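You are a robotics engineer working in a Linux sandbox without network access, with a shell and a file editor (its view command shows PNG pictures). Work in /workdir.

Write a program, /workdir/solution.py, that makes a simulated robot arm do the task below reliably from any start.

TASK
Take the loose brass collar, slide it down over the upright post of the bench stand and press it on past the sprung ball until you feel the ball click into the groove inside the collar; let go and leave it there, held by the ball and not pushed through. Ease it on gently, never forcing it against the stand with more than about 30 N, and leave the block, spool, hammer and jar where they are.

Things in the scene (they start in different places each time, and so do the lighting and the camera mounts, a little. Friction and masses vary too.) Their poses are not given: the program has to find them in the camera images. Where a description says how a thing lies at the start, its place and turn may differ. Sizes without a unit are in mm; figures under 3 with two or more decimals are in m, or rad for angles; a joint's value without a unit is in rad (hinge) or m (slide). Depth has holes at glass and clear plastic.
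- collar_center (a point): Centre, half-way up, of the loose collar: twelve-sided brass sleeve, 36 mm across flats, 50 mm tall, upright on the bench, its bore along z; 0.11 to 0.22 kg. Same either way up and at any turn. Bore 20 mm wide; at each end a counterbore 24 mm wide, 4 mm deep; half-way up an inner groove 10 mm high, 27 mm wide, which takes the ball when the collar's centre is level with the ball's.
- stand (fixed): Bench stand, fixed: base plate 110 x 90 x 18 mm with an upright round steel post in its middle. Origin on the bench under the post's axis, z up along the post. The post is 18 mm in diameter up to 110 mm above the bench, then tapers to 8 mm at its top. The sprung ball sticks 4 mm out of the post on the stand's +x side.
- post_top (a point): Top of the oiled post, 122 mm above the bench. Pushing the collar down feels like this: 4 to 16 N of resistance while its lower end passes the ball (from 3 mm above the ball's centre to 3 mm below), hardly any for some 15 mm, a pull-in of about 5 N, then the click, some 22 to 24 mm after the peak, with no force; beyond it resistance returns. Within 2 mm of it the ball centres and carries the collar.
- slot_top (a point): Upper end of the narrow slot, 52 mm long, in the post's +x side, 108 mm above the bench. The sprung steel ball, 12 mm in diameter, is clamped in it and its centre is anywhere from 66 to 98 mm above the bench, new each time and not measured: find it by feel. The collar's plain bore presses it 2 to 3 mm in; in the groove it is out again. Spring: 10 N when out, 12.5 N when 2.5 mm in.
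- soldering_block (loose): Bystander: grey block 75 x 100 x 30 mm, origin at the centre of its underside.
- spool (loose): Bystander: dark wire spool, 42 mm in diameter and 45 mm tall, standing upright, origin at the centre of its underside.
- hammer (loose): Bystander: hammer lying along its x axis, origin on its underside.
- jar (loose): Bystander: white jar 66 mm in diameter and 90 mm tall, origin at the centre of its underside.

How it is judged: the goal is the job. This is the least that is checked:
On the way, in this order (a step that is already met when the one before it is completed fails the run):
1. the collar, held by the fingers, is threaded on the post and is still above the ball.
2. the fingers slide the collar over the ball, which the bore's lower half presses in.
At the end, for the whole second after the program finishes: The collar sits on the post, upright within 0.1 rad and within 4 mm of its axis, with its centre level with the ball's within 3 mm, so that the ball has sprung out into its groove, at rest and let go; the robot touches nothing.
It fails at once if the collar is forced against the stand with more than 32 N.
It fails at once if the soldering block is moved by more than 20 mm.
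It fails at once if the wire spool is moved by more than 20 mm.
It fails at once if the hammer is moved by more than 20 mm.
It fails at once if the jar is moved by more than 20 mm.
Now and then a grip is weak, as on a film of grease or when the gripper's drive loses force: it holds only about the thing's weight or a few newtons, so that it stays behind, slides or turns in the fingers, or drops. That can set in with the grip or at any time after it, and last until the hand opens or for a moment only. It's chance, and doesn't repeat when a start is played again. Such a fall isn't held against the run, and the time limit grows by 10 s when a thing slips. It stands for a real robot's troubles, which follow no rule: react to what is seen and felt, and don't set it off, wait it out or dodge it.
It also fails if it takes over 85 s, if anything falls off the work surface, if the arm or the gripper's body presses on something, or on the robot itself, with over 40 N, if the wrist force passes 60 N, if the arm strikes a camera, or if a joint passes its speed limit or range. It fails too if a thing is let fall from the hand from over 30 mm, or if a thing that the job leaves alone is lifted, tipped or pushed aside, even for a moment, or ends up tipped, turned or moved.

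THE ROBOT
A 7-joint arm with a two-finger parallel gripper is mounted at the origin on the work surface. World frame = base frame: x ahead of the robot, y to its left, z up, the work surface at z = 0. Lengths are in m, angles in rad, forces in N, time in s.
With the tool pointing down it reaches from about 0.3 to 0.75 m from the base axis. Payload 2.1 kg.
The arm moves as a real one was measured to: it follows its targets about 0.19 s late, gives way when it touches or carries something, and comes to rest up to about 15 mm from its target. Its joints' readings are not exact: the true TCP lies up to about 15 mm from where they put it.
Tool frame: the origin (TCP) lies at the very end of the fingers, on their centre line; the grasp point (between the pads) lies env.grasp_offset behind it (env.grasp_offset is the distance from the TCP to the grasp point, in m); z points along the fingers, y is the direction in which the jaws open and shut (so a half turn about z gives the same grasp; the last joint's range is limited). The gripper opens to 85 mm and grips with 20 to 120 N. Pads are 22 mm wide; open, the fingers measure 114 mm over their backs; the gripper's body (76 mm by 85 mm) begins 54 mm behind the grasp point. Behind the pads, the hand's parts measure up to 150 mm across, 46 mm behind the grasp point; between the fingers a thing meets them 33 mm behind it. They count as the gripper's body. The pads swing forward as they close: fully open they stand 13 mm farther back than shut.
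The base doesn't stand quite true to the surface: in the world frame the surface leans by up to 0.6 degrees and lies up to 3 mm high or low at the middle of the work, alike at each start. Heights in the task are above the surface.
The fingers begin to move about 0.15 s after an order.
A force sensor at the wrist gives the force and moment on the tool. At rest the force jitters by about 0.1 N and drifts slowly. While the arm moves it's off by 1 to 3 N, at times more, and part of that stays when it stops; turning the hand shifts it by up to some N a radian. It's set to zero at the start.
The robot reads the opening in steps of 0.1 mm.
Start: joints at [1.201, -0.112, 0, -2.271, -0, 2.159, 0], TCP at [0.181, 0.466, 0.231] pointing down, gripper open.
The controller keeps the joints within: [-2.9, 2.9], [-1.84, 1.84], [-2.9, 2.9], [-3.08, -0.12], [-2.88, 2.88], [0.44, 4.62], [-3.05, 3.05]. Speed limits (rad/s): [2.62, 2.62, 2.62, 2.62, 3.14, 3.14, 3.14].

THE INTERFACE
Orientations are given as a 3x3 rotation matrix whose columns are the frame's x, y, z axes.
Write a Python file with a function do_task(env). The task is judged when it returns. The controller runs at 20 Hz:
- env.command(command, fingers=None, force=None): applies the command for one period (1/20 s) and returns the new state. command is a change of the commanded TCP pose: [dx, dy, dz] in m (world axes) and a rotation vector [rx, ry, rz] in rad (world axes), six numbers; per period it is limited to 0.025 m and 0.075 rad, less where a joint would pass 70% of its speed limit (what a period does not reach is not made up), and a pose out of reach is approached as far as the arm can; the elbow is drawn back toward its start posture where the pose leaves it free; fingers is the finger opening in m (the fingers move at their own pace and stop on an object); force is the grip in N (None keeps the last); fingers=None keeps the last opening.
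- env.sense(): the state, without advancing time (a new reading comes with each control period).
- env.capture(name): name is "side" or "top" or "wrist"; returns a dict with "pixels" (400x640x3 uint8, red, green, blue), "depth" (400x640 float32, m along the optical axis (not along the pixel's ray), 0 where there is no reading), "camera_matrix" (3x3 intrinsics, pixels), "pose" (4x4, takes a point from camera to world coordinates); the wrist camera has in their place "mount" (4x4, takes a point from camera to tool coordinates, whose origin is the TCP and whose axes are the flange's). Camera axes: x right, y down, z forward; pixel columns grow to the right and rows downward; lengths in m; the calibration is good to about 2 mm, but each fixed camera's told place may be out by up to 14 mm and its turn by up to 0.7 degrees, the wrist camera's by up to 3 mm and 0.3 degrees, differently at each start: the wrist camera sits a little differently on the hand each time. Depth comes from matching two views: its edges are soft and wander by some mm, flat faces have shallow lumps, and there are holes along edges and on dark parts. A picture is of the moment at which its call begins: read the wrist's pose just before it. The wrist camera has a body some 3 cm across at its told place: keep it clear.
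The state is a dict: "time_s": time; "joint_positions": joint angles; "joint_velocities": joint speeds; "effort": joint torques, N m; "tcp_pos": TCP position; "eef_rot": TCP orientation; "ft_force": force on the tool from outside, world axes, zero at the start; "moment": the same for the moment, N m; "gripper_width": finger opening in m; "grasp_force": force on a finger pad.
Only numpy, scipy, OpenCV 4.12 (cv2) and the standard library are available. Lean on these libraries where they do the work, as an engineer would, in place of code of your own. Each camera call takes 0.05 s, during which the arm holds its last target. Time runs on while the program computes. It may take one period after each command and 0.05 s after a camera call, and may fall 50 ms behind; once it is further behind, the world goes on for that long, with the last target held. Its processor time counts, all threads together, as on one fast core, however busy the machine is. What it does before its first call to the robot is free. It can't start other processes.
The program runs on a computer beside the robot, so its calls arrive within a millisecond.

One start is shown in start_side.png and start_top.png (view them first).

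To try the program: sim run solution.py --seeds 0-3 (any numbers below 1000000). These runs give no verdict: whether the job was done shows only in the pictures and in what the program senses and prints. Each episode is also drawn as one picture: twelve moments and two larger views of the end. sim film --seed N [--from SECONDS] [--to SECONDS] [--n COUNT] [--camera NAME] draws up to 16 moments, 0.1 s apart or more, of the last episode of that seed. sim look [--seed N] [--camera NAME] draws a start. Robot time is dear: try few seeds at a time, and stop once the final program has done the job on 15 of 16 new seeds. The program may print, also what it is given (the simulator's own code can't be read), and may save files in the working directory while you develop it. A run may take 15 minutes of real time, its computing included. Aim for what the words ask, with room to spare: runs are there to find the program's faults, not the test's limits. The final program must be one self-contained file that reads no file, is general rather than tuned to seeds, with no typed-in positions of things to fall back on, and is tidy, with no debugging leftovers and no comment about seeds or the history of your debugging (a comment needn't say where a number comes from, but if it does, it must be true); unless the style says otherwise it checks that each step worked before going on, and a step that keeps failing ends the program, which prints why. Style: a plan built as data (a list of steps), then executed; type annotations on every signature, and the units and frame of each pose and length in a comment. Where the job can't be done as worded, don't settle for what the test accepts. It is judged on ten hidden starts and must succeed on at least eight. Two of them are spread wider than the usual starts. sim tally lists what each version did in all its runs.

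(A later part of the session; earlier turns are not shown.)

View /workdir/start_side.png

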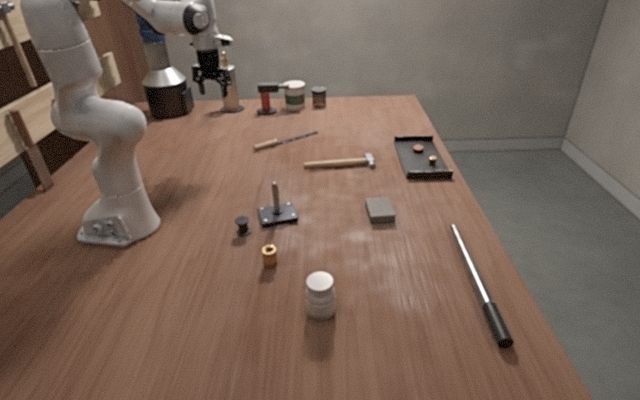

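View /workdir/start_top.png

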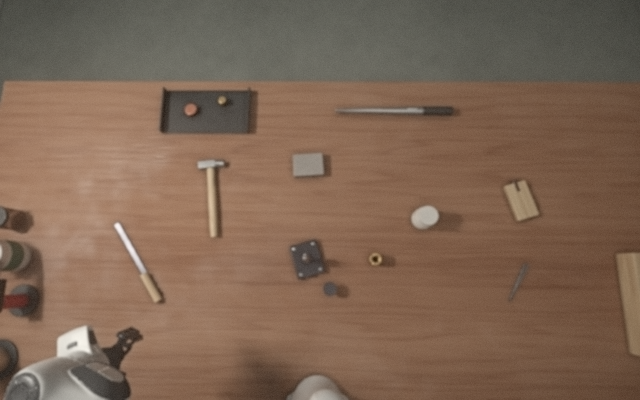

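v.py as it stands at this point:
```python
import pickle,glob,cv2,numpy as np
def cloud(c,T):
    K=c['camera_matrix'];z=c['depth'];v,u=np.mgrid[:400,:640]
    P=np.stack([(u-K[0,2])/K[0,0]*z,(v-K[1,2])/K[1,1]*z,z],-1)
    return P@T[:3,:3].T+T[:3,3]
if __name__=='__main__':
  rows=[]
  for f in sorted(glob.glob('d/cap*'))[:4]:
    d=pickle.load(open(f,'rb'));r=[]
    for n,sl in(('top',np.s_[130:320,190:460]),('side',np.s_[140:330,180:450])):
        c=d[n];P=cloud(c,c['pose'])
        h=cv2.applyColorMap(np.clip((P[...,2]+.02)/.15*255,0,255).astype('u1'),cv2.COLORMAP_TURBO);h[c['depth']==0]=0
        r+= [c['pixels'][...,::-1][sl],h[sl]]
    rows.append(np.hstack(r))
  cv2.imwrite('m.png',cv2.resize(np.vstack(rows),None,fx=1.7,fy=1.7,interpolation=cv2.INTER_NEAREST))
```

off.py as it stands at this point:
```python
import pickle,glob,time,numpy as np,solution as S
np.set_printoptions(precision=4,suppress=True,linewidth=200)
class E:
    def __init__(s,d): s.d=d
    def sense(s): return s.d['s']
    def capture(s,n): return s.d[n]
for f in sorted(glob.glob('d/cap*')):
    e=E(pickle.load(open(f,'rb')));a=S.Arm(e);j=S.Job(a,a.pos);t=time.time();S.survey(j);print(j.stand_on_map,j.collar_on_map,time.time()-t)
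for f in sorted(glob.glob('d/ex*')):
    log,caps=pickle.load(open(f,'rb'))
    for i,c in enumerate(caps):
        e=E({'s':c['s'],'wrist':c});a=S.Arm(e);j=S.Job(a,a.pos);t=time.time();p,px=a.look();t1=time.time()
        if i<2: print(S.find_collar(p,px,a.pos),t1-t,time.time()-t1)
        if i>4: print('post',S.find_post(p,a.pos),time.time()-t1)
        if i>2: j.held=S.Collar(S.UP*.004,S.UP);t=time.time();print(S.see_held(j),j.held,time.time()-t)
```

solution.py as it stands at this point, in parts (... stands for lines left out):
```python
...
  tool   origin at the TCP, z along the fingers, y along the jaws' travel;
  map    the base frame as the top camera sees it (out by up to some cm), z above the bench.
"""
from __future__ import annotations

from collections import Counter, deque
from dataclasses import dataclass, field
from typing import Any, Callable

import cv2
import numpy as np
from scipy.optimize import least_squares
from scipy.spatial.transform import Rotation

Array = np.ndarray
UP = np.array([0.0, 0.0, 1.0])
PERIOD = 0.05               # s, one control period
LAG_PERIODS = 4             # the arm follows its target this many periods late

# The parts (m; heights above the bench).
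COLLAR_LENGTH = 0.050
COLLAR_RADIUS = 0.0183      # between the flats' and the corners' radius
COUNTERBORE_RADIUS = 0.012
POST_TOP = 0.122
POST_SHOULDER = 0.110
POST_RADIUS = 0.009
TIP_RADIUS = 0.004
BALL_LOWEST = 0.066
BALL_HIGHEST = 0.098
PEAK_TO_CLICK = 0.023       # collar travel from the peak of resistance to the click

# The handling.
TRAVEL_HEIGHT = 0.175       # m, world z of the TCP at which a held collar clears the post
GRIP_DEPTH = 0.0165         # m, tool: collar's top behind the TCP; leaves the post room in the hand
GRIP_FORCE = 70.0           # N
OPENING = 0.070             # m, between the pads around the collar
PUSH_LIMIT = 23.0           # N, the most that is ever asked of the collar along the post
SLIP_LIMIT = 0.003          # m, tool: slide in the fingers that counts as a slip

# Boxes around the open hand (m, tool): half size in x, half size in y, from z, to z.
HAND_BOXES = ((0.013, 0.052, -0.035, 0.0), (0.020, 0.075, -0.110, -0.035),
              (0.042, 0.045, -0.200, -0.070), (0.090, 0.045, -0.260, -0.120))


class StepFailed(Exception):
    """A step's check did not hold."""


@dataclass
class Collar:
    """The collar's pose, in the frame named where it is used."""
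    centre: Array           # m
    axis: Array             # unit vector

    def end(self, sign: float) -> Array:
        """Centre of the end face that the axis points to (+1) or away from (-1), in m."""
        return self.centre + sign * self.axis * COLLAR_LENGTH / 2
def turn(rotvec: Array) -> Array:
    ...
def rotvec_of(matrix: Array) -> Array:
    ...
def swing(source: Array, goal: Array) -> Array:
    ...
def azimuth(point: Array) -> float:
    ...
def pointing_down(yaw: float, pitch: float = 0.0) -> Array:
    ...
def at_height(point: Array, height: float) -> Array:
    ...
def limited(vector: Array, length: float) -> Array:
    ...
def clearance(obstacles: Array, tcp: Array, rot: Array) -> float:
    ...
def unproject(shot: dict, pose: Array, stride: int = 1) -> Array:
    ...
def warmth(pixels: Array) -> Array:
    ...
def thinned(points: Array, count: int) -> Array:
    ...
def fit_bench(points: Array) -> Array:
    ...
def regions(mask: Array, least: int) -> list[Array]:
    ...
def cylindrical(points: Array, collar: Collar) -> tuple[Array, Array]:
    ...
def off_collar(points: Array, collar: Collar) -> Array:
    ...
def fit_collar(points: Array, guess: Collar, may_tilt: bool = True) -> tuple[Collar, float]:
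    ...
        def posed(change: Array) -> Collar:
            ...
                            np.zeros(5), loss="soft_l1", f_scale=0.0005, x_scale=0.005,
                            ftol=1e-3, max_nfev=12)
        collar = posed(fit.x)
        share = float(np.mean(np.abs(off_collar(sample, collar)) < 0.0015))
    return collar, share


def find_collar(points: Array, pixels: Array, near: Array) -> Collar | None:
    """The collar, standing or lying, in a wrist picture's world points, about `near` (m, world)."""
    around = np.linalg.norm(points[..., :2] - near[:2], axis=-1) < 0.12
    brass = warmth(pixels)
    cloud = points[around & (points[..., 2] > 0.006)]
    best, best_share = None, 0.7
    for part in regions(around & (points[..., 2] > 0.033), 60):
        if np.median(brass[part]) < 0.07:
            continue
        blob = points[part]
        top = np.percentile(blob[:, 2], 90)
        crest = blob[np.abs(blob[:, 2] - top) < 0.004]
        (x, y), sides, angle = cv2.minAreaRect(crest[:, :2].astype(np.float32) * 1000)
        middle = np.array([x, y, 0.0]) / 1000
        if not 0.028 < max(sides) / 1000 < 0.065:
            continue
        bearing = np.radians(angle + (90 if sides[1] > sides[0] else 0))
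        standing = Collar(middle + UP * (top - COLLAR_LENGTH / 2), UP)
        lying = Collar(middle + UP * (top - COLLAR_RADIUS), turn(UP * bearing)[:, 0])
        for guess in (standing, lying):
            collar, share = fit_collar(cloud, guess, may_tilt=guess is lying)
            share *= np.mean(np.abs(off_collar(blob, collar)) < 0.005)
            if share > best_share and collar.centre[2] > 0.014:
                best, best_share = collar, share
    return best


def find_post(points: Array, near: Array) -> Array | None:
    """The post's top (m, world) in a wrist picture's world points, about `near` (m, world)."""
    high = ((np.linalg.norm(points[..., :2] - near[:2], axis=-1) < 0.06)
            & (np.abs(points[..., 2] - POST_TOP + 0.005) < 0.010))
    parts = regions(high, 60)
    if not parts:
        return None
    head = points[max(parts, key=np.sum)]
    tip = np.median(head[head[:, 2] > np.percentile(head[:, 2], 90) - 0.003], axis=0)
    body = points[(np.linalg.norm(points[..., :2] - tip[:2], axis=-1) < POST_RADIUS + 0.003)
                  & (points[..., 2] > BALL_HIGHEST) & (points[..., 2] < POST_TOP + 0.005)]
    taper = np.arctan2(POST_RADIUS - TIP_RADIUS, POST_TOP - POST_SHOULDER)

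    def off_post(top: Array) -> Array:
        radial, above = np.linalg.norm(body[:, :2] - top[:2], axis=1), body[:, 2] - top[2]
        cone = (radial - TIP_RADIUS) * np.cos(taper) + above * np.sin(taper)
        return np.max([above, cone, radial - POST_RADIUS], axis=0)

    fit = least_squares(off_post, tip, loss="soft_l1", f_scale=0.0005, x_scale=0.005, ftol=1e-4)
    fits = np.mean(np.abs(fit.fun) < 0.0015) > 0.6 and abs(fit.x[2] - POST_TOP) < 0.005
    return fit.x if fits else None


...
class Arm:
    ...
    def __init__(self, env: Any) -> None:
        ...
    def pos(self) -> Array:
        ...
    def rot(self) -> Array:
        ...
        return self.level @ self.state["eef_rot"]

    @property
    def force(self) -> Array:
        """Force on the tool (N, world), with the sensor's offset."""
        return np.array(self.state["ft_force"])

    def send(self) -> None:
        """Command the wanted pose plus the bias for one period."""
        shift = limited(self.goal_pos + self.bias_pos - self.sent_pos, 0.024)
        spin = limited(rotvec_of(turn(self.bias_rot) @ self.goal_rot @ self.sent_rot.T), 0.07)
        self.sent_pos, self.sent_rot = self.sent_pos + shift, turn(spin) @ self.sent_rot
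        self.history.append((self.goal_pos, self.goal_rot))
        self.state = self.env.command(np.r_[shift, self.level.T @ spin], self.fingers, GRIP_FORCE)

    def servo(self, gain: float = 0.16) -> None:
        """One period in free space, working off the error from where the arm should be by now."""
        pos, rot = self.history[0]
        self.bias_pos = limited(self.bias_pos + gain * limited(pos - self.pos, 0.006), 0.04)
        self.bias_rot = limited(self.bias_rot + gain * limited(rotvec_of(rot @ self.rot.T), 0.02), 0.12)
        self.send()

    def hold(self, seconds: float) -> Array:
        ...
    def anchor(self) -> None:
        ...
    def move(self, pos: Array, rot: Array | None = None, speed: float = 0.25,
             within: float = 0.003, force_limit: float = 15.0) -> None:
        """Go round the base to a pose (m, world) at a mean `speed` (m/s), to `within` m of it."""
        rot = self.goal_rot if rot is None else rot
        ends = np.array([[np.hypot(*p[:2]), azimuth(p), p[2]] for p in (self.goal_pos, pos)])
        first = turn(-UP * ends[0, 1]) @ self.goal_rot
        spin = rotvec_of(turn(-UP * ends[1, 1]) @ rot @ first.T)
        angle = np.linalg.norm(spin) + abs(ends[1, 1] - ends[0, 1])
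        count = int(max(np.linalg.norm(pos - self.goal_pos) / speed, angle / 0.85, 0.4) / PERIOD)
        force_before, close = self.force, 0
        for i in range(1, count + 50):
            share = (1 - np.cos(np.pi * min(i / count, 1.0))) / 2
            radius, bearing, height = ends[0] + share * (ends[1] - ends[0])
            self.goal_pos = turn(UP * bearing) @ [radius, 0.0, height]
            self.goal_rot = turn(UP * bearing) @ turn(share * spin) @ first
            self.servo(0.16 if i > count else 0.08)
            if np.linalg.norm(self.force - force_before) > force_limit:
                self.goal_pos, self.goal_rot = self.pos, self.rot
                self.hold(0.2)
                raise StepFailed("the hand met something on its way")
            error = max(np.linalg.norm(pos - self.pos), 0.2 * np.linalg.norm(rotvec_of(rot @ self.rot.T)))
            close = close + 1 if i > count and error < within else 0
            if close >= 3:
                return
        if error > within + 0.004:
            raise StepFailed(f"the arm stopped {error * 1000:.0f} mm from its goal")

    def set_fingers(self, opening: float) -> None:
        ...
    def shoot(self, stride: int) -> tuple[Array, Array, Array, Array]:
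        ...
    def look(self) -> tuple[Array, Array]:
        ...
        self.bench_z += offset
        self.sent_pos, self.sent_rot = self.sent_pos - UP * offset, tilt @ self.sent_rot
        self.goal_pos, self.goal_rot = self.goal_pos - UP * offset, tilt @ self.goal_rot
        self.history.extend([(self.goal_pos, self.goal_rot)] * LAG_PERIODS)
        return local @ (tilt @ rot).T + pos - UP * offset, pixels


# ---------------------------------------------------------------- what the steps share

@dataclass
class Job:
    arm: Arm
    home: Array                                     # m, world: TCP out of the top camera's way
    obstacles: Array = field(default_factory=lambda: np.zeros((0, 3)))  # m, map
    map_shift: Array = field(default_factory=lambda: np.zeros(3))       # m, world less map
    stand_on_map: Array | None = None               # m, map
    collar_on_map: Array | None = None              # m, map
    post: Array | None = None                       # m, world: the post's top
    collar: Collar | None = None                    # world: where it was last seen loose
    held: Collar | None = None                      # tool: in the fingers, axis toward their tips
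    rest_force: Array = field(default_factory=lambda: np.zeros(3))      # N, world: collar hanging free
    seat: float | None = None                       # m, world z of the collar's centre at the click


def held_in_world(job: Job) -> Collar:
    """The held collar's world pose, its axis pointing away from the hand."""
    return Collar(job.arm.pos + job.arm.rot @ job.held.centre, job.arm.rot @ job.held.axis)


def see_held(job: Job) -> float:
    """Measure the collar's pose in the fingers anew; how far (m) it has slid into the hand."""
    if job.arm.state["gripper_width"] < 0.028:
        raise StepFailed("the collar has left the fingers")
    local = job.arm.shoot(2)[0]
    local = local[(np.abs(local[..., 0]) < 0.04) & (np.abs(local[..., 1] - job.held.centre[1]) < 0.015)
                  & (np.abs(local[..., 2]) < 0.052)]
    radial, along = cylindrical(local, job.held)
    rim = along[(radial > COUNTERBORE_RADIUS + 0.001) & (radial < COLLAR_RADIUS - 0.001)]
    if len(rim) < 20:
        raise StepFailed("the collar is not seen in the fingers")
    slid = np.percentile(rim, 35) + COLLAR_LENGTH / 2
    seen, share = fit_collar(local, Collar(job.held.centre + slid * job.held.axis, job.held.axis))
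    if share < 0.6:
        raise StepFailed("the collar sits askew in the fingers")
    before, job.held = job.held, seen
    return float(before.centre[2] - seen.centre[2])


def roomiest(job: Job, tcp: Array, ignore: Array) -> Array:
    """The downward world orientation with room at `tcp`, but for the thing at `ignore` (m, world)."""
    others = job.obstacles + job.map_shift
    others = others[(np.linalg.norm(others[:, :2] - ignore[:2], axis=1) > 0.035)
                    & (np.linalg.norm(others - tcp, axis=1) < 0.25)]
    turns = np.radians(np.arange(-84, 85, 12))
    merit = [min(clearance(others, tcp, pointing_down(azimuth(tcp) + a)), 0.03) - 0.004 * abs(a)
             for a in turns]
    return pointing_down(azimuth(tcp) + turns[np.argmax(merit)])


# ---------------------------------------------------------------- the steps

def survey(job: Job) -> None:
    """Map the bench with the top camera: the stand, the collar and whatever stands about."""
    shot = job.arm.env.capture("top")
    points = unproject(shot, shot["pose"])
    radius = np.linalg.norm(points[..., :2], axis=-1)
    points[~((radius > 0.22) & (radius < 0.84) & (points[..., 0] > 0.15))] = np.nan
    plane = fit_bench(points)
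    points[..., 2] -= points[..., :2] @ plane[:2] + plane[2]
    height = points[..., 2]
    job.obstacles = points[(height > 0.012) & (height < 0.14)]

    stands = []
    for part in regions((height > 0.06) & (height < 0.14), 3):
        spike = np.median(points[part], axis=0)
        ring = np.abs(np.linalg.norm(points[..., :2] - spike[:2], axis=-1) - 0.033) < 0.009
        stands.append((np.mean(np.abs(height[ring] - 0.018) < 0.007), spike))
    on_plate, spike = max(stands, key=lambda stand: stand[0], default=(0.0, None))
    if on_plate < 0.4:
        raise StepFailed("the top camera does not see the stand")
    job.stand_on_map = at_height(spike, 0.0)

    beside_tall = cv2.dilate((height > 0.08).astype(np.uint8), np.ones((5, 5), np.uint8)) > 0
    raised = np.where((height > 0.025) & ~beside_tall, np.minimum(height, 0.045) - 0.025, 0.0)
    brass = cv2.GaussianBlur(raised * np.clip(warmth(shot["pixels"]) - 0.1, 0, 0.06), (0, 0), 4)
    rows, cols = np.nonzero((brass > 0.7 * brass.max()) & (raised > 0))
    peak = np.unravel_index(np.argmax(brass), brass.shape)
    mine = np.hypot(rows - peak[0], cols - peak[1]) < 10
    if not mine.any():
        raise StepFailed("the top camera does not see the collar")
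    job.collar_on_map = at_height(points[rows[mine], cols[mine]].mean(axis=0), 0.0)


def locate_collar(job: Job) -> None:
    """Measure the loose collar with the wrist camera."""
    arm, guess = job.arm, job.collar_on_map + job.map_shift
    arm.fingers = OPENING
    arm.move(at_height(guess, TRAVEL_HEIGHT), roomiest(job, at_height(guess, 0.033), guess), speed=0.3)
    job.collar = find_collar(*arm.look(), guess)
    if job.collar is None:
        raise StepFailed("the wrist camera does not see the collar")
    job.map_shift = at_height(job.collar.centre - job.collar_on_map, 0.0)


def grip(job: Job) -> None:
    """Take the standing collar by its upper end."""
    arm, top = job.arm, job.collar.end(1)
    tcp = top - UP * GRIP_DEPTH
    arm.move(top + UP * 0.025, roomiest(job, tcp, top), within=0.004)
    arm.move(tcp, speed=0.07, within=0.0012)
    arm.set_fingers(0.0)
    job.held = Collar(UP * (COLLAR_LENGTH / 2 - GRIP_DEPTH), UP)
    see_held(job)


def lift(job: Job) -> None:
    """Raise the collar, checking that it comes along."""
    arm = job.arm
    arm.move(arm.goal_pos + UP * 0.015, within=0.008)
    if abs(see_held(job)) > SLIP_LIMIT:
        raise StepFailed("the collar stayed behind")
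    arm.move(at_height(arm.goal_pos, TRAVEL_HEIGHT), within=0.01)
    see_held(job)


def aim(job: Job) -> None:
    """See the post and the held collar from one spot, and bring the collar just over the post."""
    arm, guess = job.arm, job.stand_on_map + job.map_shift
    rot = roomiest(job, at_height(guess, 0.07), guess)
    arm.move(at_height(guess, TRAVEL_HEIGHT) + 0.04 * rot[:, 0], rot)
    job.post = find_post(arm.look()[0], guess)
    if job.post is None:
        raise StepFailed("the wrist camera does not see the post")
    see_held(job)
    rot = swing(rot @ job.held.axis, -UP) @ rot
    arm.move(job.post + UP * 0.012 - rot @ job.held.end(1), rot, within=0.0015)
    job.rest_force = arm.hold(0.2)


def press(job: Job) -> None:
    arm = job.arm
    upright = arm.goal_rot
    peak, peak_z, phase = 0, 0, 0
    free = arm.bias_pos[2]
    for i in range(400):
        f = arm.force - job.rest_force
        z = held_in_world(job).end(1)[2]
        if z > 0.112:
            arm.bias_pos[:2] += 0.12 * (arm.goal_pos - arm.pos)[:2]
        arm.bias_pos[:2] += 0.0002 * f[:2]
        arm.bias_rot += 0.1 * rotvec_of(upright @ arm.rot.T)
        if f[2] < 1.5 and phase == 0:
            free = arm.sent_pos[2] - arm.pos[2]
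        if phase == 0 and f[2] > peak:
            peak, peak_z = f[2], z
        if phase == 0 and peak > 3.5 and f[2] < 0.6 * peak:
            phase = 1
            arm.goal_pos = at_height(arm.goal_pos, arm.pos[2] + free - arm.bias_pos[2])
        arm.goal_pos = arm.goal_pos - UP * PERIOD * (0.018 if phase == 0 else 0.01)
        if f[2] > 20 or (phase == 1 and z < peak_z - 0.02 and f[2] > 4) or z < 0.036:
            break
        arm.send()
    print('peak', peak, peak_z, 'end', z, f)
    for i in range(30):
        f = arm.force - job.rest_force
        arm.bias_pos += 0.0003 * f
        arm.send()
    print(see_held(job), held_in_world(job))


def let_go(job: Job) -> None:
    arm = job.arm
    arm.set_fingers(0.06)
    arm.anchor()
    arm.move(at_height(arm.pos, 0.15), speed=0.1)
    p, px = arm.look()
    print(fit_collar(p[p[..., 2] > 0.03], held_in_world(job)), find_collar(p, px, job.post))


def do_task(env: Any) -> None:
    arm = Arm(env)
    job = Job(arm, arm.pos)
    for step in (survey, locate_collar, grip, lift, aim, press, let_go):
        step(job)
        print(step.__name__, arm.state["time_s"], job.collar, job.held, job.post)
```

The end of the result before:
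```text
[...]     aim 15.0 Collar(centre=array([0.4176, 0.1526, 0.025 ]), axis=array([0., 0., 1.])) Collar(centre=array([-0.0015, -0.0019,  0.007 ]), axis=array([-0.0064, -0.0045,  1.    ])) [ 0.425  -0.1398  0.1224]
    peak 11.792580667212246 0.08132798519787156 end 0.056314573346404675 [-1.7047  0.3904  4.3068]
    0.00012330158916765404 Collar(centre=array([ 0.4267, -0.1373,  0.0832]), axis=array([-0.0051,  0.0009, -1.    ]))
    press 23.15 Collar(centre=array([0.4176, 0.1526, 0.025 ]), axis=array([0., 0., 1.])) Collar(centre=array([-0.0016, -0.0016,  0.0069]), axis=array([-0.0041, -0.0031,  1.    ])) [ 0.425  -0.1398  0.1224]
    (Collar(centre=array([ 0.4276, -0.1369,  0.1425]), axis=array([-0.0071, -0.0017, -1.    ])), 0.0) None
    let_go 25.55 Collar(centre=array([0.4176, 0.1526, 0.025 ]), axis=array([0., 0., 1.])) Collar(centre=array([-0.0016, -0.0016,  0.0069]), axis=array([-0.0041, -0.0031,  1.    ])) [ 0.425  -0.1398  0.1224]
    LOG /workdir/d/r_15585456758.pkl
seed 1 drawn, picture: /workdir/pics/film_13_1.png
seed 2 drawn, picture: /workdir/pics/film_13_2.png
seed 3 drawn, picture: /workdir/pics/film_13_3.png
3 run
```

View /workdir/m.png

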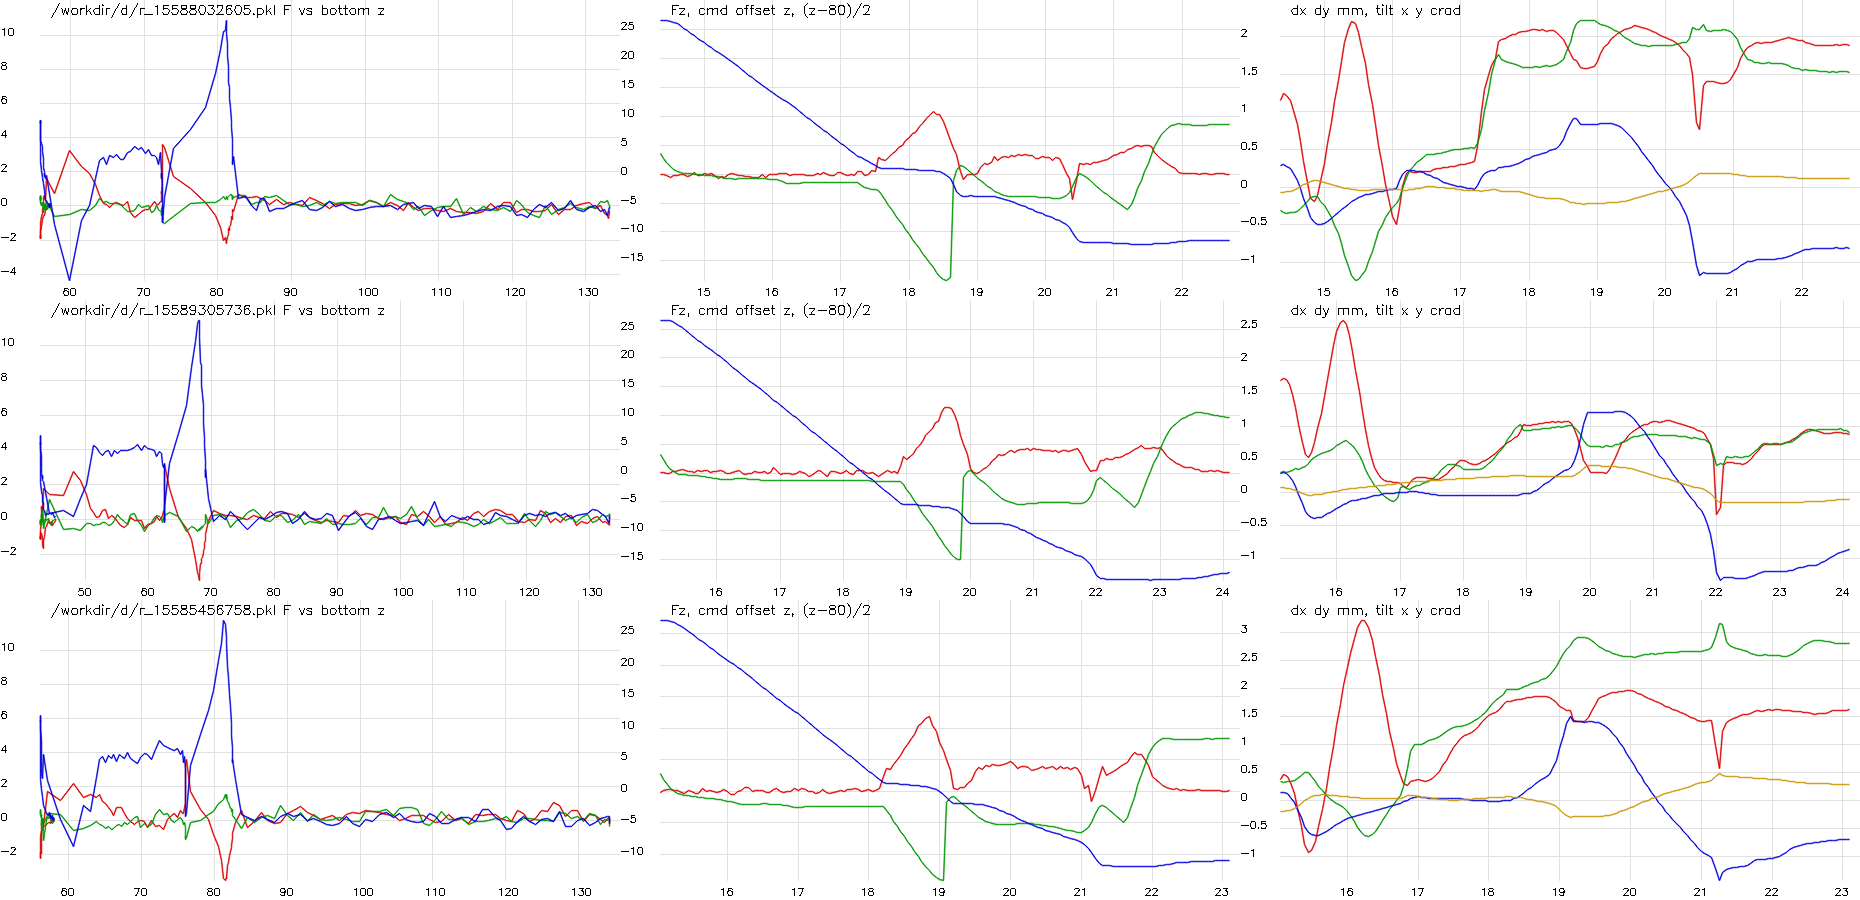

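```bash
cd /workdir; python3 - <<'E'
import pickle,glob,cv2,numpy as np
from v import cloud
rows=[]
for f in sorted(glob.glob('d/r_*')):
    log,caps=pickle.load(open(f,'rb'));r=[]
    for c in caps[-2:]:
        P=cloud(c,c['mount']);h=cv2.applyColorMap(np.clip((.1-P[...,2])/.16*255,0,255).astype('u1'),cv2.COLORMAP_TURBO);h[c['depth']==0]=0
        r+=[c['pixels'][140:380,230:470,::-1],h[140:380,230:470]]
    rows.append(np.hstack(r))
cv2.imwrite('m.png',cv2.resize(np.vstack(rows),None,fx=1.7,fy=1.7))
E
```

View /workdir/m.png

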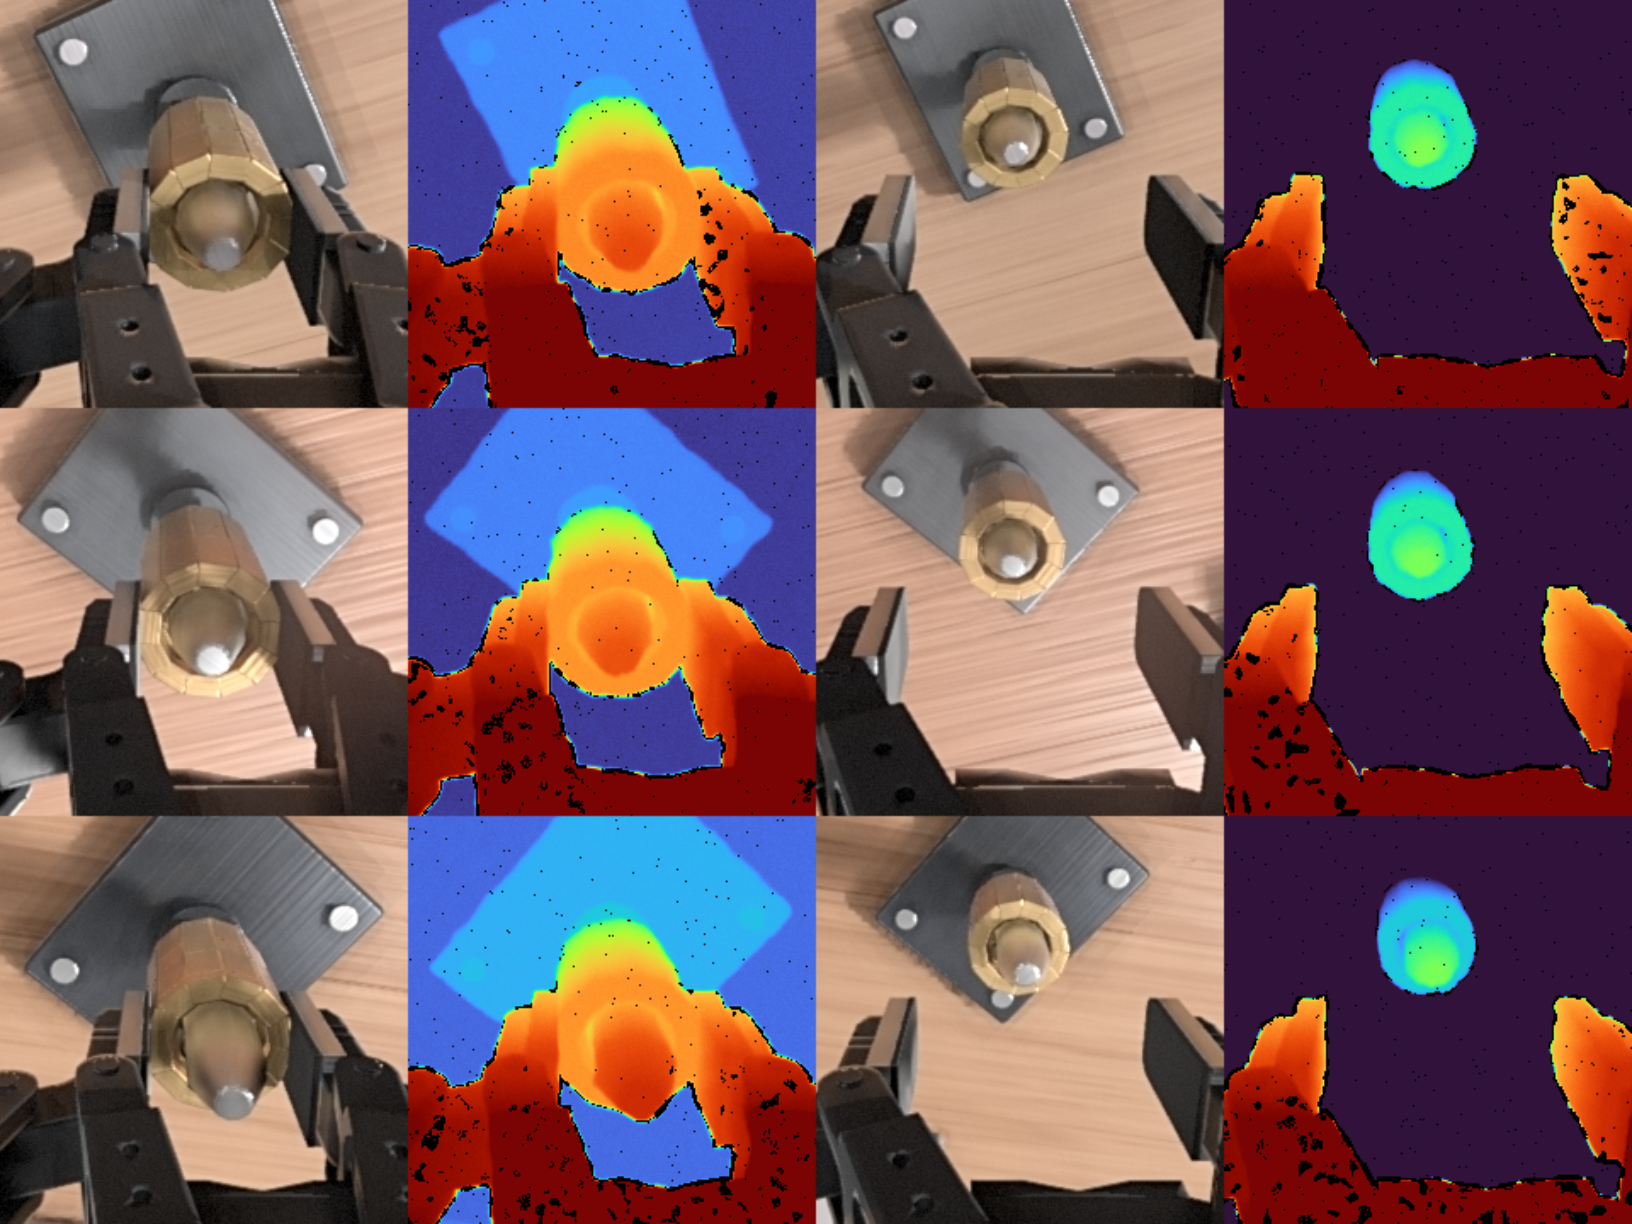

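```bash
cd /workdir; python3 - <<'E'
s=open('solution.py').read()
def rep(a,b):
    global s
    assert s.count(a)==1,a
    s=s.replace(a,b)
rep("from typing import Any, Callable","from typing import Any, Callable, Iterator")
rep('''PEAK_TO_CLICK = 0.023       # collar travel from the peak of resistance to the click
''','''CLICK_WINDOW = (0.020, 0.030)   # collar travel from the peak of resistance to the groove's far edge
''')
rep('''SLIP_LIMIT = 0.003          # m, tool: slide in the fingers that counts as a slip
''','''SLIP_LIMIT = 0.003          # m, tool: slide in the fingers that counts as a slip
TILT_LIMIT = 0.08           # rad, tool: turn in the fingers that counts as a slip
EMPTY_WIDTH = 0.028         # m: fingers shut further than this hold no collar
ATTEMPTS = 3                # failures of one step that end the program
''')
rep('''    """A step's check did not hold."""
''','''    """A step's check did not hold."""


class NeedsNewGrip(StepFailed):
    """The collar slipped, fell or settled elsewhere: it must be found and taken again."""
''')
rep('''        top = np.percentile(blob[:, 2], 90)
''','''        heights = np.sort(blob[:, 2])
        top = heights[np.argmax(np.searchsorted(heights, heights + 0.0015)
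                                - np.searchsorted(heights, heights - 0.0015))]
''')
rep('''def find_collar(points: Array, pixels: Array, near: Array) -> Collar | None:
    """The collar, standing or lying, in a wrist picture's world points, about `near` (m, world)."""
    around = np.linalg.norm(points[..., :2] - near[:2], axis=-1) < 0.12
''','''def find_collar(points: Array, pixels: Array, near: Array, post: Array | None) -> Collar | None:
    """The collar, standing or lying, in a wrist picture's points about `near` (all m, world)."""
    around = np.linalg.norm(points[..., :2] - near[:2], axis=-1) < 0.12
    if post is not None:
        around &= np.linalg.norm(points[..., :2] - post[:2], axis=-1) > COUNTERBORE_RADIUS
''')
rep("share *= np.mean(np.abs(off_collar(blob, collar)) < 0.005)","share *= np.mean(np.abs(off_collar(crest, collar)) < 0.004)")
rep('''    def send(self) -> None:
        """Command the wanted pose plus the bias for one period."""
        shift = limited(self.goal_pos + self.bias_pos - self.sent_pos, 0.024)
''','''    @property
    def lead(self) -> float:
        """How far (m, world z) the command is above the TCP; the arm pushes by this spring."""
        return float(self.sent_pos[2] - self.pos[2])

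    @property
    def empty(self) -> bool:
        """Whether the fingers have shut on nothing."""
        return self.state["gripper_width"] < EMPTY_WIDTH

    def send(self) -> None:
        """Command the wanted pose plus the bias for one period."""
        shift = limited(self.goal_pos + self.bias_pos - self.sent_pos, 0.024)
''')
rep('''    def servo(self, gain: float = 0.16) -> None:''','''    def servo(self, gain: float) -> None:''')
rep('''                raise StepFailed("the hand met something on its way")
''','''                raise StepFailed("the hand met something on its way")
            if self.empty and self.fingers == 0.0:
                raise NeedsNewGrip("the collar has left the fingers")
''')
s=s[:s.index("# ---------------------------------------------------------------- what the steps share")]
s+='''# ---------------------------------------------------------------- what the steps share

@dataclass
class Job:
    """What is known of the scene and of how far the work has come."""
    arm: Arm
    home: Array                             # m, world: TCP out of the top camera's way
    obstacles: Array = field(default_factory=lambda: np.zeros((0, 3)))   # m, map
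    map_shift: Array = field(default_factory=lambda: np.zeros(3))        # m, world less map
    stand_on_map: Array | None = None       # m, map
    collar_on_map: Array | None = None      # m, map: where to look for the collar
    post: Array | None = None               # m, world: the post's top
    collar: Collar | None = None            # world: as last seen out of the hand
    held: Collar | None = None              # tool: in the fingers, its axis toward their tips
    gripped_at: float = 0.0                 # m, tool z of the collar's centre when it was taken
    rest_force: Array | None = None         # N, world: the reading with the collar hanging free
    peak_force: float = 0.0                 # N, the ball's greatest resistance
    peak_height: float = 0.0                # m, world z of the collar's lower end at that peak
    seat_height: float = 0.0                # m, world z of the collar's centre in the click


def held_in_world(job: Job) -> Collar:
    """The held collar's world pose, its axis pointing away from the hand."""
    return Collar(job.arm.pos + job.arm.rot @ job.held.centre, job.arm.rot @ job.held.axis)


def on_post(job: Job, collar: Collar) -> bool:
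    """Whether a collar (world) is round the post."""
    return (job.post is not None and np.linalg.norm((collar.centre - job.post)[:2]) < 0.010
            and collar.centre[2] - COLLAR_LENGTH / 2 < POST_TOP - 0.004)


def see_held(job: Job) -> None:
    """Measure the collar's pose in the fingers anew."""
    if job.arm.empty:
        raise NeedsNewGrip("the collar has left the fingers")
    local = job.arm.shoot(2)[0]
    local = local[(np.abs(local[..., 0]) < 0.04) & (np.abs(local[..., 2]) < 0.052)
                  & (np.abs(local[..., 1] - job.held.centre[1]) < 0.015)]
    radial, along = cylindrical(local, job.held)
    rim = along[(radial > COUNTERBORE_RADIUS + 0.001) & (radial < COLLAR_RADIUS - 0.001)]
    if len(rim) < 20:
        raise NeedsNewGrip("the collar is not seen in the fingers")
    slid = np.percentile(rim, 35) + COLLAR_LENGTH / 2
    seen, share = fit_collar(local, Collar(job.held.centre + slid * job.held.axis, job.held.axis))
    if share < 0.5:
        raise NeedsNewGrip("the collar sits askew in the fingers")
    job.held = seen


def check_grip(job: Job) -> None:
    """Look at the held collar, and fail if it has slid or turned since it was taken."""
    see_held(job)
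    slid, tilt = abs(job.held.centre[2] - job.gripped_at), np.linalg.norm(job.held.axis[:2])
    if slid > SLIP_LIMIT or tilt > TILT_LIMIT:
        raise NeedsNewGrip(f"the collar slipped by {slid * 1000:.1f} mm and {tilt:.2f} rad")


def obstacles_near(job: Job, spot: Array, ignore: Array) -> Array:
    """Mapped points (m, world) about `spot`, but for the thing at `ignore` (m, world)."""
    points = job.obstacles + job.map_shift
    return thinned(points[(np.linalg.norm((points - ignore)[:, :2], axis=1) > 0.035)
                          & (np.linalg.norm((points - spot)[:, :2], axis=1) < 0.3)], 1200)


def roomiest(job: Job, tcp: Array) -> Array:
    """The downward world orientation that leaves the hand room round the thing at `tcp` (m, world)."""
    others = obstacles_near(job, tcp, tcp)
    turns = np.radians(np.arange(-84, 85, 12))
    merit = [min(clearance(others, tcp, pointing_down(azimuth(tcp) + a)), 0.03) - 0.004 * abs(a)
             for a in turns]
    return pointing_down(azimuth(tcp) + turns[np.argmax(merit)])


def slide(job: Job, speed: float, seconds: float) -> Iterator[tuple[float, float]]:
    """Move the held collar along the post at `speed` (m/s, up), giving way sideways.

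    Yields each period the height of its lower end (m, world) and the upward force on it (N).
    """
    arm = job.arm
    checked_at = arm.pos[2]
    for _ in range(round(seconds / PERIOD)):
        force, height = arm.force - job.rest_force, held_in_world(job).end(1)[2]
        if abs(force[2]) > PUSH_LIMIT or np.linalg.norm(force[:2]) > 12.0:
            raise StepFailed(f"the collar binds, with {np.linalg.norm(force):.0f} N")
        yield height, force[2]
        if height > POST_SHOULDER:
            arm.bias_pos[:2] += 0.06 * (arm.goal_pos - arm.pos)[:2]
        arm.bias_pos[:2] += 0.0002 * force[:2]
        arm.bias_rot += 0.1 * rotvec_of(arm.goal_rot @ arm.rot.T)
        arm.goal_pos = arm.goal_pos + UP * speed * PERIOD
        arm.send()
        if abs(arm.pos[2] - checked_at) > 0.003:
            check_grip(job)
            checked_at = arm.pos[2]
    raise StepFailed("the collar does not move along the post")


def unload(job: Job) -> None:
    """Give way until the held collar presses on nothing."""
    arm = job.arm
    for _ in range(25):
        force = arm.force - job.rest_force
        if np.linalg.norm(force) < 0.8:
            break
        arm.bias_pos += 0.0003 * force
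        arm.send()
    arm.anchor()


def open_and_rise(job: Job) -> None:
    """Let go and withdraw upward."""
    arm = job.arm
    arm.set_fingers(OPENING)
    job.held = None
    arm.anchor()
    arm.move(at_height(arm.pos, max(TRAVEL_HEIGHT, arm.pos[2])), speed=0.12, within=0.008)


def set_on_bench(job: Job, spot: Array, rot: Array) -> None:
    """Stand the held collar on the bench at `spot` (m, world), with the hand turned to `rot`."""
    arm = job.arm
    tcp = spot - rot @ job.held.end(1)
    if np.linalg.norm((tcp - arm.pos)[:2]) > 0.02:
        arm.move(at_height(arm.pos, TRAVEL_HEIGHT), within=0.01)
        arm.move(at_height(tcp, TRAVEL_HEIGHT), rot, within=0.005)
    arm.move(tcp, rot, speed=0.12)


def recover(job: Job) -> None:
    """Free the hand without dropping the collar, and note where to look for the collar next."""
    arm = job.arm
    if job.held is not None:
        job.gripped_at = job.held.centre[2]
        try:
            if not arm.empty and on_post(job, held_in_world(job)):
                unload(job)
                next(height for height, push in slide(job, -0.02, 7.0) if push > 2.5)
            elif not arm.empty:
                foot = at_height(job.collar.centre, max(job.collar.centre[2] - COLLAR_LENGTH / 2, 0.0))
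                if on_post(job, job.collar):
                    foot = free_spot(job, 0.0)
                set_on_bench(job, foot, swing(arm.rot @ job.held.axis, -UP) @ arm.rot)
        except StepFailed as failure:
            print(f"while putting the collar down: {failure}")
        job.collar_on_map = at_height(held_in_world(job).centre - job.map_shift, 0.0)
    open_and_rise(job)


def free_spot(job: Job, pitch: float) -> Array:
    """A clear place (m, world) near the loose collar for a hand of that pitch (rad) to stand it."""
    here = job.collar.centre
    others = obstacles_near(job, here, here) if not on_post(job, job.collar) \\
        else job.obstacles + job.map_shift

    def merit(spot: Array) -> float:
        room = min(clearance(others, spot + UP * 0.02, pointing_down(azimuth(spot), pitch)),
                   np.linalg.norm((others - spot)[:, :2], axis=1).min(initial=1.0) - 0.04)
        return min(room, 0.04) - 0.05 * np.linalg.norm(spot - here)

    middle = 0.52 + 0.1 * np.sin(pitch)
    return max((turn(UP * (azimuth(here) + aside)) @ [middle + out, 0.0, 0.0]
                for aside in np.linspace(-0.3, 0.3, 7) for out in np.linspace(-0.08, 0.08, 5)), key=merit)


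# ---------------------------------------------------------------- the steps

def survey(job: Job) -> None:
    """Map the bench with the top camera: the stand, the collar and whatever stands about."""
    if np.linalg.norm(job.arm.pos - job.home) > 0.02:
        open_and_rise(job)
        job.arm.move(job.home, pointing_down(azimuth(job.home)), speed=0.35, within=0.015)
    shot = job.arm.env.capture("top")
    points = unproject(shot, shot["pose"])
    radius = np.linalg.norm(points[..., :2], axis=-1)
    points[~((radius > 0.22) & (radius < 0.84) & (points[..., 0] > 0.15))] = np.nan
    plane = fit_bench(points)
    points[..., 2] -= points[..., :2] @ plane[:2] + plane[2]
    height = points[..., 2]
    job.stand_on_map = spot_stand(points)
    job.collar_on_map = spot_collar(points, shot["pixels"])
    job.obstacles = points[(height > 0.012) & (height < 0.14)
                           & (np.linalg.norm(points[..., :2] - job.collar_on_map[:2], axis=-1) > 0.035)]


def locate_collar(job: Job) -> None:
    """Measure the loose collar with the wrist camera."""
    arm, guess = job.arm, job.collar_on_map + job.map_shift
    arm.fingers = OPENING
    arm.move(at_height(guess, TRAVEL_HEIGHT), roomiest(job, at_height(guess, 0.033)),
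             speed=0.3, within=0.005)
    points, pixels = arm.look()
    post = job.post if job.post is not None else find_post(points, job.stand_on_map + job.map_shift)
    collar = find_collar(points, pixels, guess, post)
    if collar is None:
        raise StepFailed("the wrist camera does not see the collar")
    if job.collar is None:
        job.map_shift = at_height(collar.centre - job.collar_on_map, 0.0)
    job.collar = collar


def stand_up(job: Job) -> None:
    """Take a fallen collar with the hand aslant, swing it upright and stand it on the bench."""
    arm, collar = job.arm, job.collar
    others = obstacles_near(job, collar.centre, collar.centre)
    outward = at_height(collar.centre, 0.0)
    yaw = azimuth(collar.axis * np.copysign(1.0, collar.axis @ outward))

    def grasp(foot: Array) -> tuple[float, Array, Array, Array]:
        pitch = np.copysign(np.arccos(-foot[2]) / 2, foot @ turn(UP * yaw)[:, 0])
        rot = pointing_down(yaw, pitch)
        tcp = collar.centre + 0.005 * rot[:, 2]
        wrist_radius = np.linalg.norm((tcp - 0.27 * rot[:, 2])[:2])
        room = min(clearance(others, tcp + UP * rise, rot) for rise in (0.0, 0.05))
        return min(room, 0.02) - max(abs(wrist_radius - 0.5) - 0.2, 0.0), foot, tcp, rot

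    merit, foot, tcp, rot = max(grasp(collar.axis), grasp(-collar.axis), key=lambda option: option[0])
    if merit <= 0.0:
        raise StepFailed("there is no room to take the fallen collar")
    arm.move(at_height(tcp, TRAVEL_HEIGHT), rot, within=0.008)
    arm.move(tcp + UP * 0.045, within=0.004)
    arm.move(tcp, speed=0.07, within=0.002)
    job.held = Collar(rot.T @ (collar.centre - tcp), rot.T @ foot)
    arm.set_fingers(0.0)
    pitch = float(np.arctan2(-job.held.axis[0], job.held.axis[2]) * -1)
    spot = free_spot(job, pitch)
    arm.move(at_height(tcp, TRAVEL_HEIGHT), within=0.01)
    arm.move(at_height(spot, TRAVEL_HEIGHT), pointing_down(azimuth(spot), pitch), within=0.005)
    set_on_bench(job, spot, arm.goal_rot)
    open_and_rise(job)
    job.collar_on_map = spot - job.map_shift
    locate_collar(job)
    if is_lying(job):
        raise StepFailed("the collar fell over again")


def grip(job: Job) -> None:
    """Take the standing collar by its upper end."""
    arm, top = job.arm, job.collar.centre + UP * COLLAR_LENGTH / 2
    tcp = top - UP * GRIP_DEPTH
    above = POST_TOP + 0.01 if on_post(job, job.collar) else 0.0
    arm.move(at_height(top, max(top[2] + 0.02, above)), roomiest(job, tcp), within=0.004)
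    arm.move(tcp, speed=0.07, within=0.0015)
    job.rest_force = arm.hold(0.1)
    job.held = Collar(UP * (COLLAR_LENGTH / 2 - GRIP_DEPTH), UP)
    arm.set_fingers(0.0)
    see_held(job)
    job.gripped_at = job.held.centre[2]
    if abs(job.held.end(-1)[2] + GRIP_DEPTH) > 0.005:
        raise NeedsNewGrip("the fingers took the collar too high or too low")


def lift(job: Job) -> None:
    """Raise the collar off the bench, checking that it comes along."""
    arm = job.arm
    arm.move(arm.goal_pos + UP * 0.015, within=0.008)
    check_grip(job)
    arm.move(at_height(arm.goal_pos, TRAVEL_HEIGHT), within=0.01)
    check_grip(job)


def draw_up(job: Job) -> None:
    """Draw a collar that is already on the post back up, clear of the ball."""
    arm = job.arm
    unload(job)
    free_lead = arm.lead
    for height, _ in slide(job, 0.03, 8.0):
        if height > POST_SHOULDER - 0.002:
            break
        if height > BALL_HIGHEST - 0.01:
            arm.goal_pos = arm.goal_pos - UP * 0.0005
    arm.goal_pos = arm.goal_pos - UP * max(arm.lead - free_lead - 0.008, 0.0)
    arm.hold(0.4)
    job.rest_force = at_height(job.rest_force, arm.hold(0.2)[2])
    arm.anchor()
    check_grip(job)


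def aim(job: Job) -> None:
    """See the post and the held collar from one spot, and bring the collar just over the post."""
    arm = job.arm
    guess = job.stand_on_map + job.map_shift if job.post is None else job.post
    rot = roomiest(job, at_height(guess, 0.07))
    if arm.pos[2] < TRAVEL_HEIGHT - 0.012:
        arm.move(at_height(arm.pos, TRAVEL_HEIGHT), speed=0.05, within=0.008)
    arm.move(at_height(guess, TRAVEL_HEIGHT) + 0.04 * rot[:, 0], rot, within=0.005)
    post = find_post(arm.look()[0], guess)
    if post is None:
        raise StepFailed("the wrist camera does not see the post")
    job.post = post
    check_grip(job)
    rot = swing(rot @ job.held.axis, -UP) @ rot
    arm.move(post + UP * 0.010 - rot @ job.held.end(1), rot, within=0.0015)
    job.rest_force = arm.hold(0.2)
    check_grip(job)


def thread(job: Job) -> None:
    """Lower the collar over the post's tip until the post fills the mouth of the bore."""
    for height, push in slide(job, -0.02, 4.0):
        if push > 7.0:
            raise StepFailed("the collar caught on the post's tip")
        if height < BALL_HIGHEST + 0.007:
            break
    if not on_post(job, held_in_world(job)):
        raise StepFailed("the collar went beside the post")


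def pass_ball(job: Job) -> None:
    """Press on until the ball's resistance has peaked, then let the arm's spring off at once."""
    arm = job.arm
    job.peak_force, free_lead = 0.0, arm.lead
    for height, push in slide(job, -0.018, 8.0):
        if push > job.peak_force:
            job.peak_force, job.peak_height = push, height
        if job.peak_force > 3.3 and push < 0.75 * job.peak_force and height < job.peak_height - 0.0015:
            break
        if push < 1.5:
            free_lead = arm.lead
        if height < BALL_LOWEST - 0.010:
            raise StepFailed("the ball was not felt")
    arm.goal_pos = arm.goal_pos + UP * 0.75 * max(free_lead - arm.lead, 0.0)
    arm.send()
    check_grip(job)


def click_in(job: Job) -> None:
    """Ease on through the pull-in until the groove's far edge stops the collar."""
    recent: deque = deque(maxlen=6)
    for height, push in slide(job, -0.012, 8.0):
        recent.append(height)
        travel = job.peak_height - height
        if travel > CLICK_WINDOW[1]:
            raise StepFailed("no click where the groove should be")
        if travel > CLICK_WINDOW[0] and np.ptp(recent) < 0.0007 and push > max(0.5 * job.peak_force, 2.5):
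            break
    check_grip(job)
    job.seat_height = held_in_world(job).centre[2]
    if not BALL_LOWEST - 0.004 < job.seat_height < BALL_HIGHEST + 0.004:
        raise StepFailed("the collar stopped where the ball cannot be")


def test_hold(job: Job) -> None:
    """Tug lightly upward, which only a ball in the groove resists, and settle the collar again."""
    for _, push in slide(job, 0.02, 4.0):
        if held_in_world(job).centre[2] > job.seat_height + 0.007:
            raise StepFailed("the ball does not hold the collar")
        if push < -2.5:
            break
    next(height for height, push in slide(job, -0.015, 4.0) if push > 1.5)
    check_grip(job)
    if abs(held_in_world(job).centre[2] - job.seat_height) > 0.003:
        raise StepFailed("the collar did not return to the click")


def let_go(job: Job) -> None:
    """Open the fingers and take the hand away."""
    job.collar_on_map = at_height(job.post - job.map_shift, 0.0)
    open_and_rise(job)


def inspect(job: Job) -> None:
    """See that the collar has stayed on the post where it clicked."""
    job.arm.hold(0.3)
    collar = find_collar(*job.arm.look(), job.post, job.post)
    if collar is None:
        raise StepFailed("the wrist camera does not see the collar")
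    if not on_post(job, collar) or abs(collar.centre[2] - job.seat_height) > 0.0035:
        raise NeedsNewGrip("the collar has not stayed in the click")
    print(f"clicked {(job.peak_height + COLLAR_LENGTH / 2 - job.seat_height) * 1000:.1f} mm after a peak "
          f"of {job.peak_force:.1f} N, at {job.seat_height * 1000:.1f} mm; "
          f"it rests at {collar.centre[2] * 1000:.1f} mm")


# ---------------------------------------------------------------- the plan

def always(job: Job) -> bool:
    return True


def is_lying(job: Job) -> bool:
    return abs(job.collar.axis[2]) < 0.9


def is_threaded(job: Job) -> bool:
    return on_post(job, held_in_world(job)) and held_in_world(job).end(1)[2] < POST_SHOULDER


def is_off_post(job: Job) -> bool:
    return not is_threaded(job)


@dataclass(frozen=True)
class Step:
    run: Callable[[Job], None]
    retry_from: Callable[[Job], None]       # the step to go back to when this one fails
    when: Callable[[Job], bool] = always


PLAN = [
    Step(survey, retry_from=survey),
    Step(locate_collar, retry_from=survey),
    Step(stand_up, retry_from=locate_collar, when=is_lying),
    Step(grip, retry_from=locate_collar),
    Step(lift, retry_from=lift, when=is_off_post),
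    Step(aim, retry_from=aim, when=is_off_post),
    Step(thread, retry_from=aim, when=is_off_post),
    Step(draw_up, retry_from=locate_collar, when=is_low),
    Step(pass_ball, retry_from=draw_up),
    Step(click_in, retry_from=draw_up),
    Step(test_hold, retry_from=draw_up),
    Step(let_go, retry_from=let_go),
    Step(inspect, retry_from=inspect),
]


def do_task(env: Any) -> None:
    """Execute the plan, going back as it says when a step fails."""
    arm = Arm(env)
    job = Job(arm, home=arm.pos)
    order = [step.run for step in PLAN]
    failures: Counter = Counter()
    index = 0
    while index < len(PLAN):
        step = PLAN[index]
        try:
            if step.when(job):
                step.run(job)
            index += 1
        except StepFailed as failure:
            print(f"{arm.state['time_s']:.1f} s, {step.run.__name__}: {failure}")
            failures[index] += 1
            resume = locate_collar if isinstance(failure, NeedsNewGrip) else step.retry_from
            if resume is locate_collar or failures[index] >= ATTEMPTS:
                recover(job)
            elif job.held is not None:
                unload(job)
            if failures[index] >= ATTEMPTS:
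                print(f"giving up: {step.run.__name__} failed {ATTEMPTS} times, last because {failure}")
                return
            index = order.index(resume)
    print(f"done at {arm.state['time_s']:.1f} s")
'''
rep('''def find_post(''','''def spot_stand(points: Array) -> Array:
    """Foot of the post (m, map) in the top camera's map points: a spike with the plate round it."""
    height, stands = points[..., 2], []
    for part in regions((height > 0.06) & (height < 0.14), 3):
        spike = np.median(points[part], axis=0)
        ring = np.abs(np.linalg.norm(points[..., :2] - spike[:2], axis=-1) - 0.033) < 0.009
        stands.append((np.sum(np.abs(height[ring] - PLATE_TOP) < 0.007) / max(ring.sum(), 1), spike))
    on_plate, spike = max(stands, key=lambda stand: stand[0], default=(0.0, None))
    if on_plate < 0.4:
        raise StepFailed("the top camera does not see the stand")
    return at_height(spike, 0.0)


def spot_collar(points: Array, pixels: Array) -> Array:
    """The collar's place (m, map) in the top camera's map points: raised and brass-coloured."""
    height = points[..., 2]
    beside_tall = cv2.dilate((height > 0.08).astype(np.uint8), np.ones((5, 5), np.uint8)) > 0
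    raised = np.where((height > 0.025) & ~beside_tall, np.minimum(height, 0.045) - 0.025, 0.0)
    brass = cv2.GaussianBlur(raised * np.clip(warmth(pixels) - 0.1, 0, 0.06), (0, 0), 4)
    rows, cols = np.nonzero((brass > 0.7 * brass.max()) & (raised > 0))
    peak = np.unravel_index(np.argmax(brass), brass.shape)
    mine = np.hypot(rows - peak[0], cols - peak[1]) < 10
    if not mine.any():
        raise StepFailed("the top camera does not see the collar")
    return at_height(points[rows[mine], cols[mine]].mean(axis=0), 0.0)


def find_post(''')
rep("POST_TOP = 0.122\n","PLATE_TOP = 0.018\nPOST_TOP = 0.122\n")
# plan order: a collar found on the post is drawn up; otherwise lifted, aimed and threaded
rep('''    return on_post(job, held_in_world(job)) and held_in_world(job).end(1)[2] < POST_SHOULDER
''','''    return on_post(job, held_in_world(job))
''')
rep('''    Step(lift, retry_from=lift, when=is_off_post),
    Step(aim, retry_from=aim, when=is_off_post),
    Step(thread, retry_from=aim, when=is_off_post),
    Step(draw_up, retry_from=locate_collar, when=is_low),
''','''    Step(draw_up, retry_from=locate_collar, when=is_threaded),
    Step(lift, retry_from=lift, when=is_off_post),
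    Step(aim, retry_from=aim, when=is_off_post),
    Step(thread, retry_from=draw_up),
''')
rep('''        if height > BALL_HIGHEST - 0.01:
            arm.goal_pos = arm.goal_pos - UP * 0.0005
''','')
rep("slide(job, 0.03, 8.0)","slide(job, 0.025, 8.0)")
rep('''    pitch = float(np.arctan2(-job.held.axis[0], job.held.axis[2]) * -1)
''','''    pitch = -float(np.arctan2(job.held.axis[0], job.held.axis[2]))
''')
open('solution.py','w').write(s)
E
cat > off2.py <<'E'
import pickle,glob,time,numpy as np,solution as S
from off import E
print('----')
for f in sorted(glob.glob('d/r_*')):
    log,caps=pickle.load(open(f,'rb'));c=caps[-1];post=log[-1]['post']
    a=S.Arm(E({'s':c['s'],'wrist':c}));p,px=a.look();print(S.find_collar(p,px,post,post))
for p in (.78,-.78):
    foot=np.array([np.sign(p),0,0.]);ax=S.pointing_down(0,p).T@foot;q=-np.arctan2(ax[0],ax[2]);print(q,S.pointing_down(0,q)@ax)
E
python3 off2.py | sed -n '/----/,$p'
```

```text
Traceback (most recent call last):
  File "/workdir/off2.py", line 2, in <module>
    from off import E
  File "/workdir/off.py", line 13, in <module>
    if i<2: print(S.find_collar(p,px,a.pos),t1-t,time.time()-t1)
                  ~~~~~~~~~~~~~^^^^^^^^^^^^
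TypeError: find_collar() missing 1 required positional argument: 'post'
```

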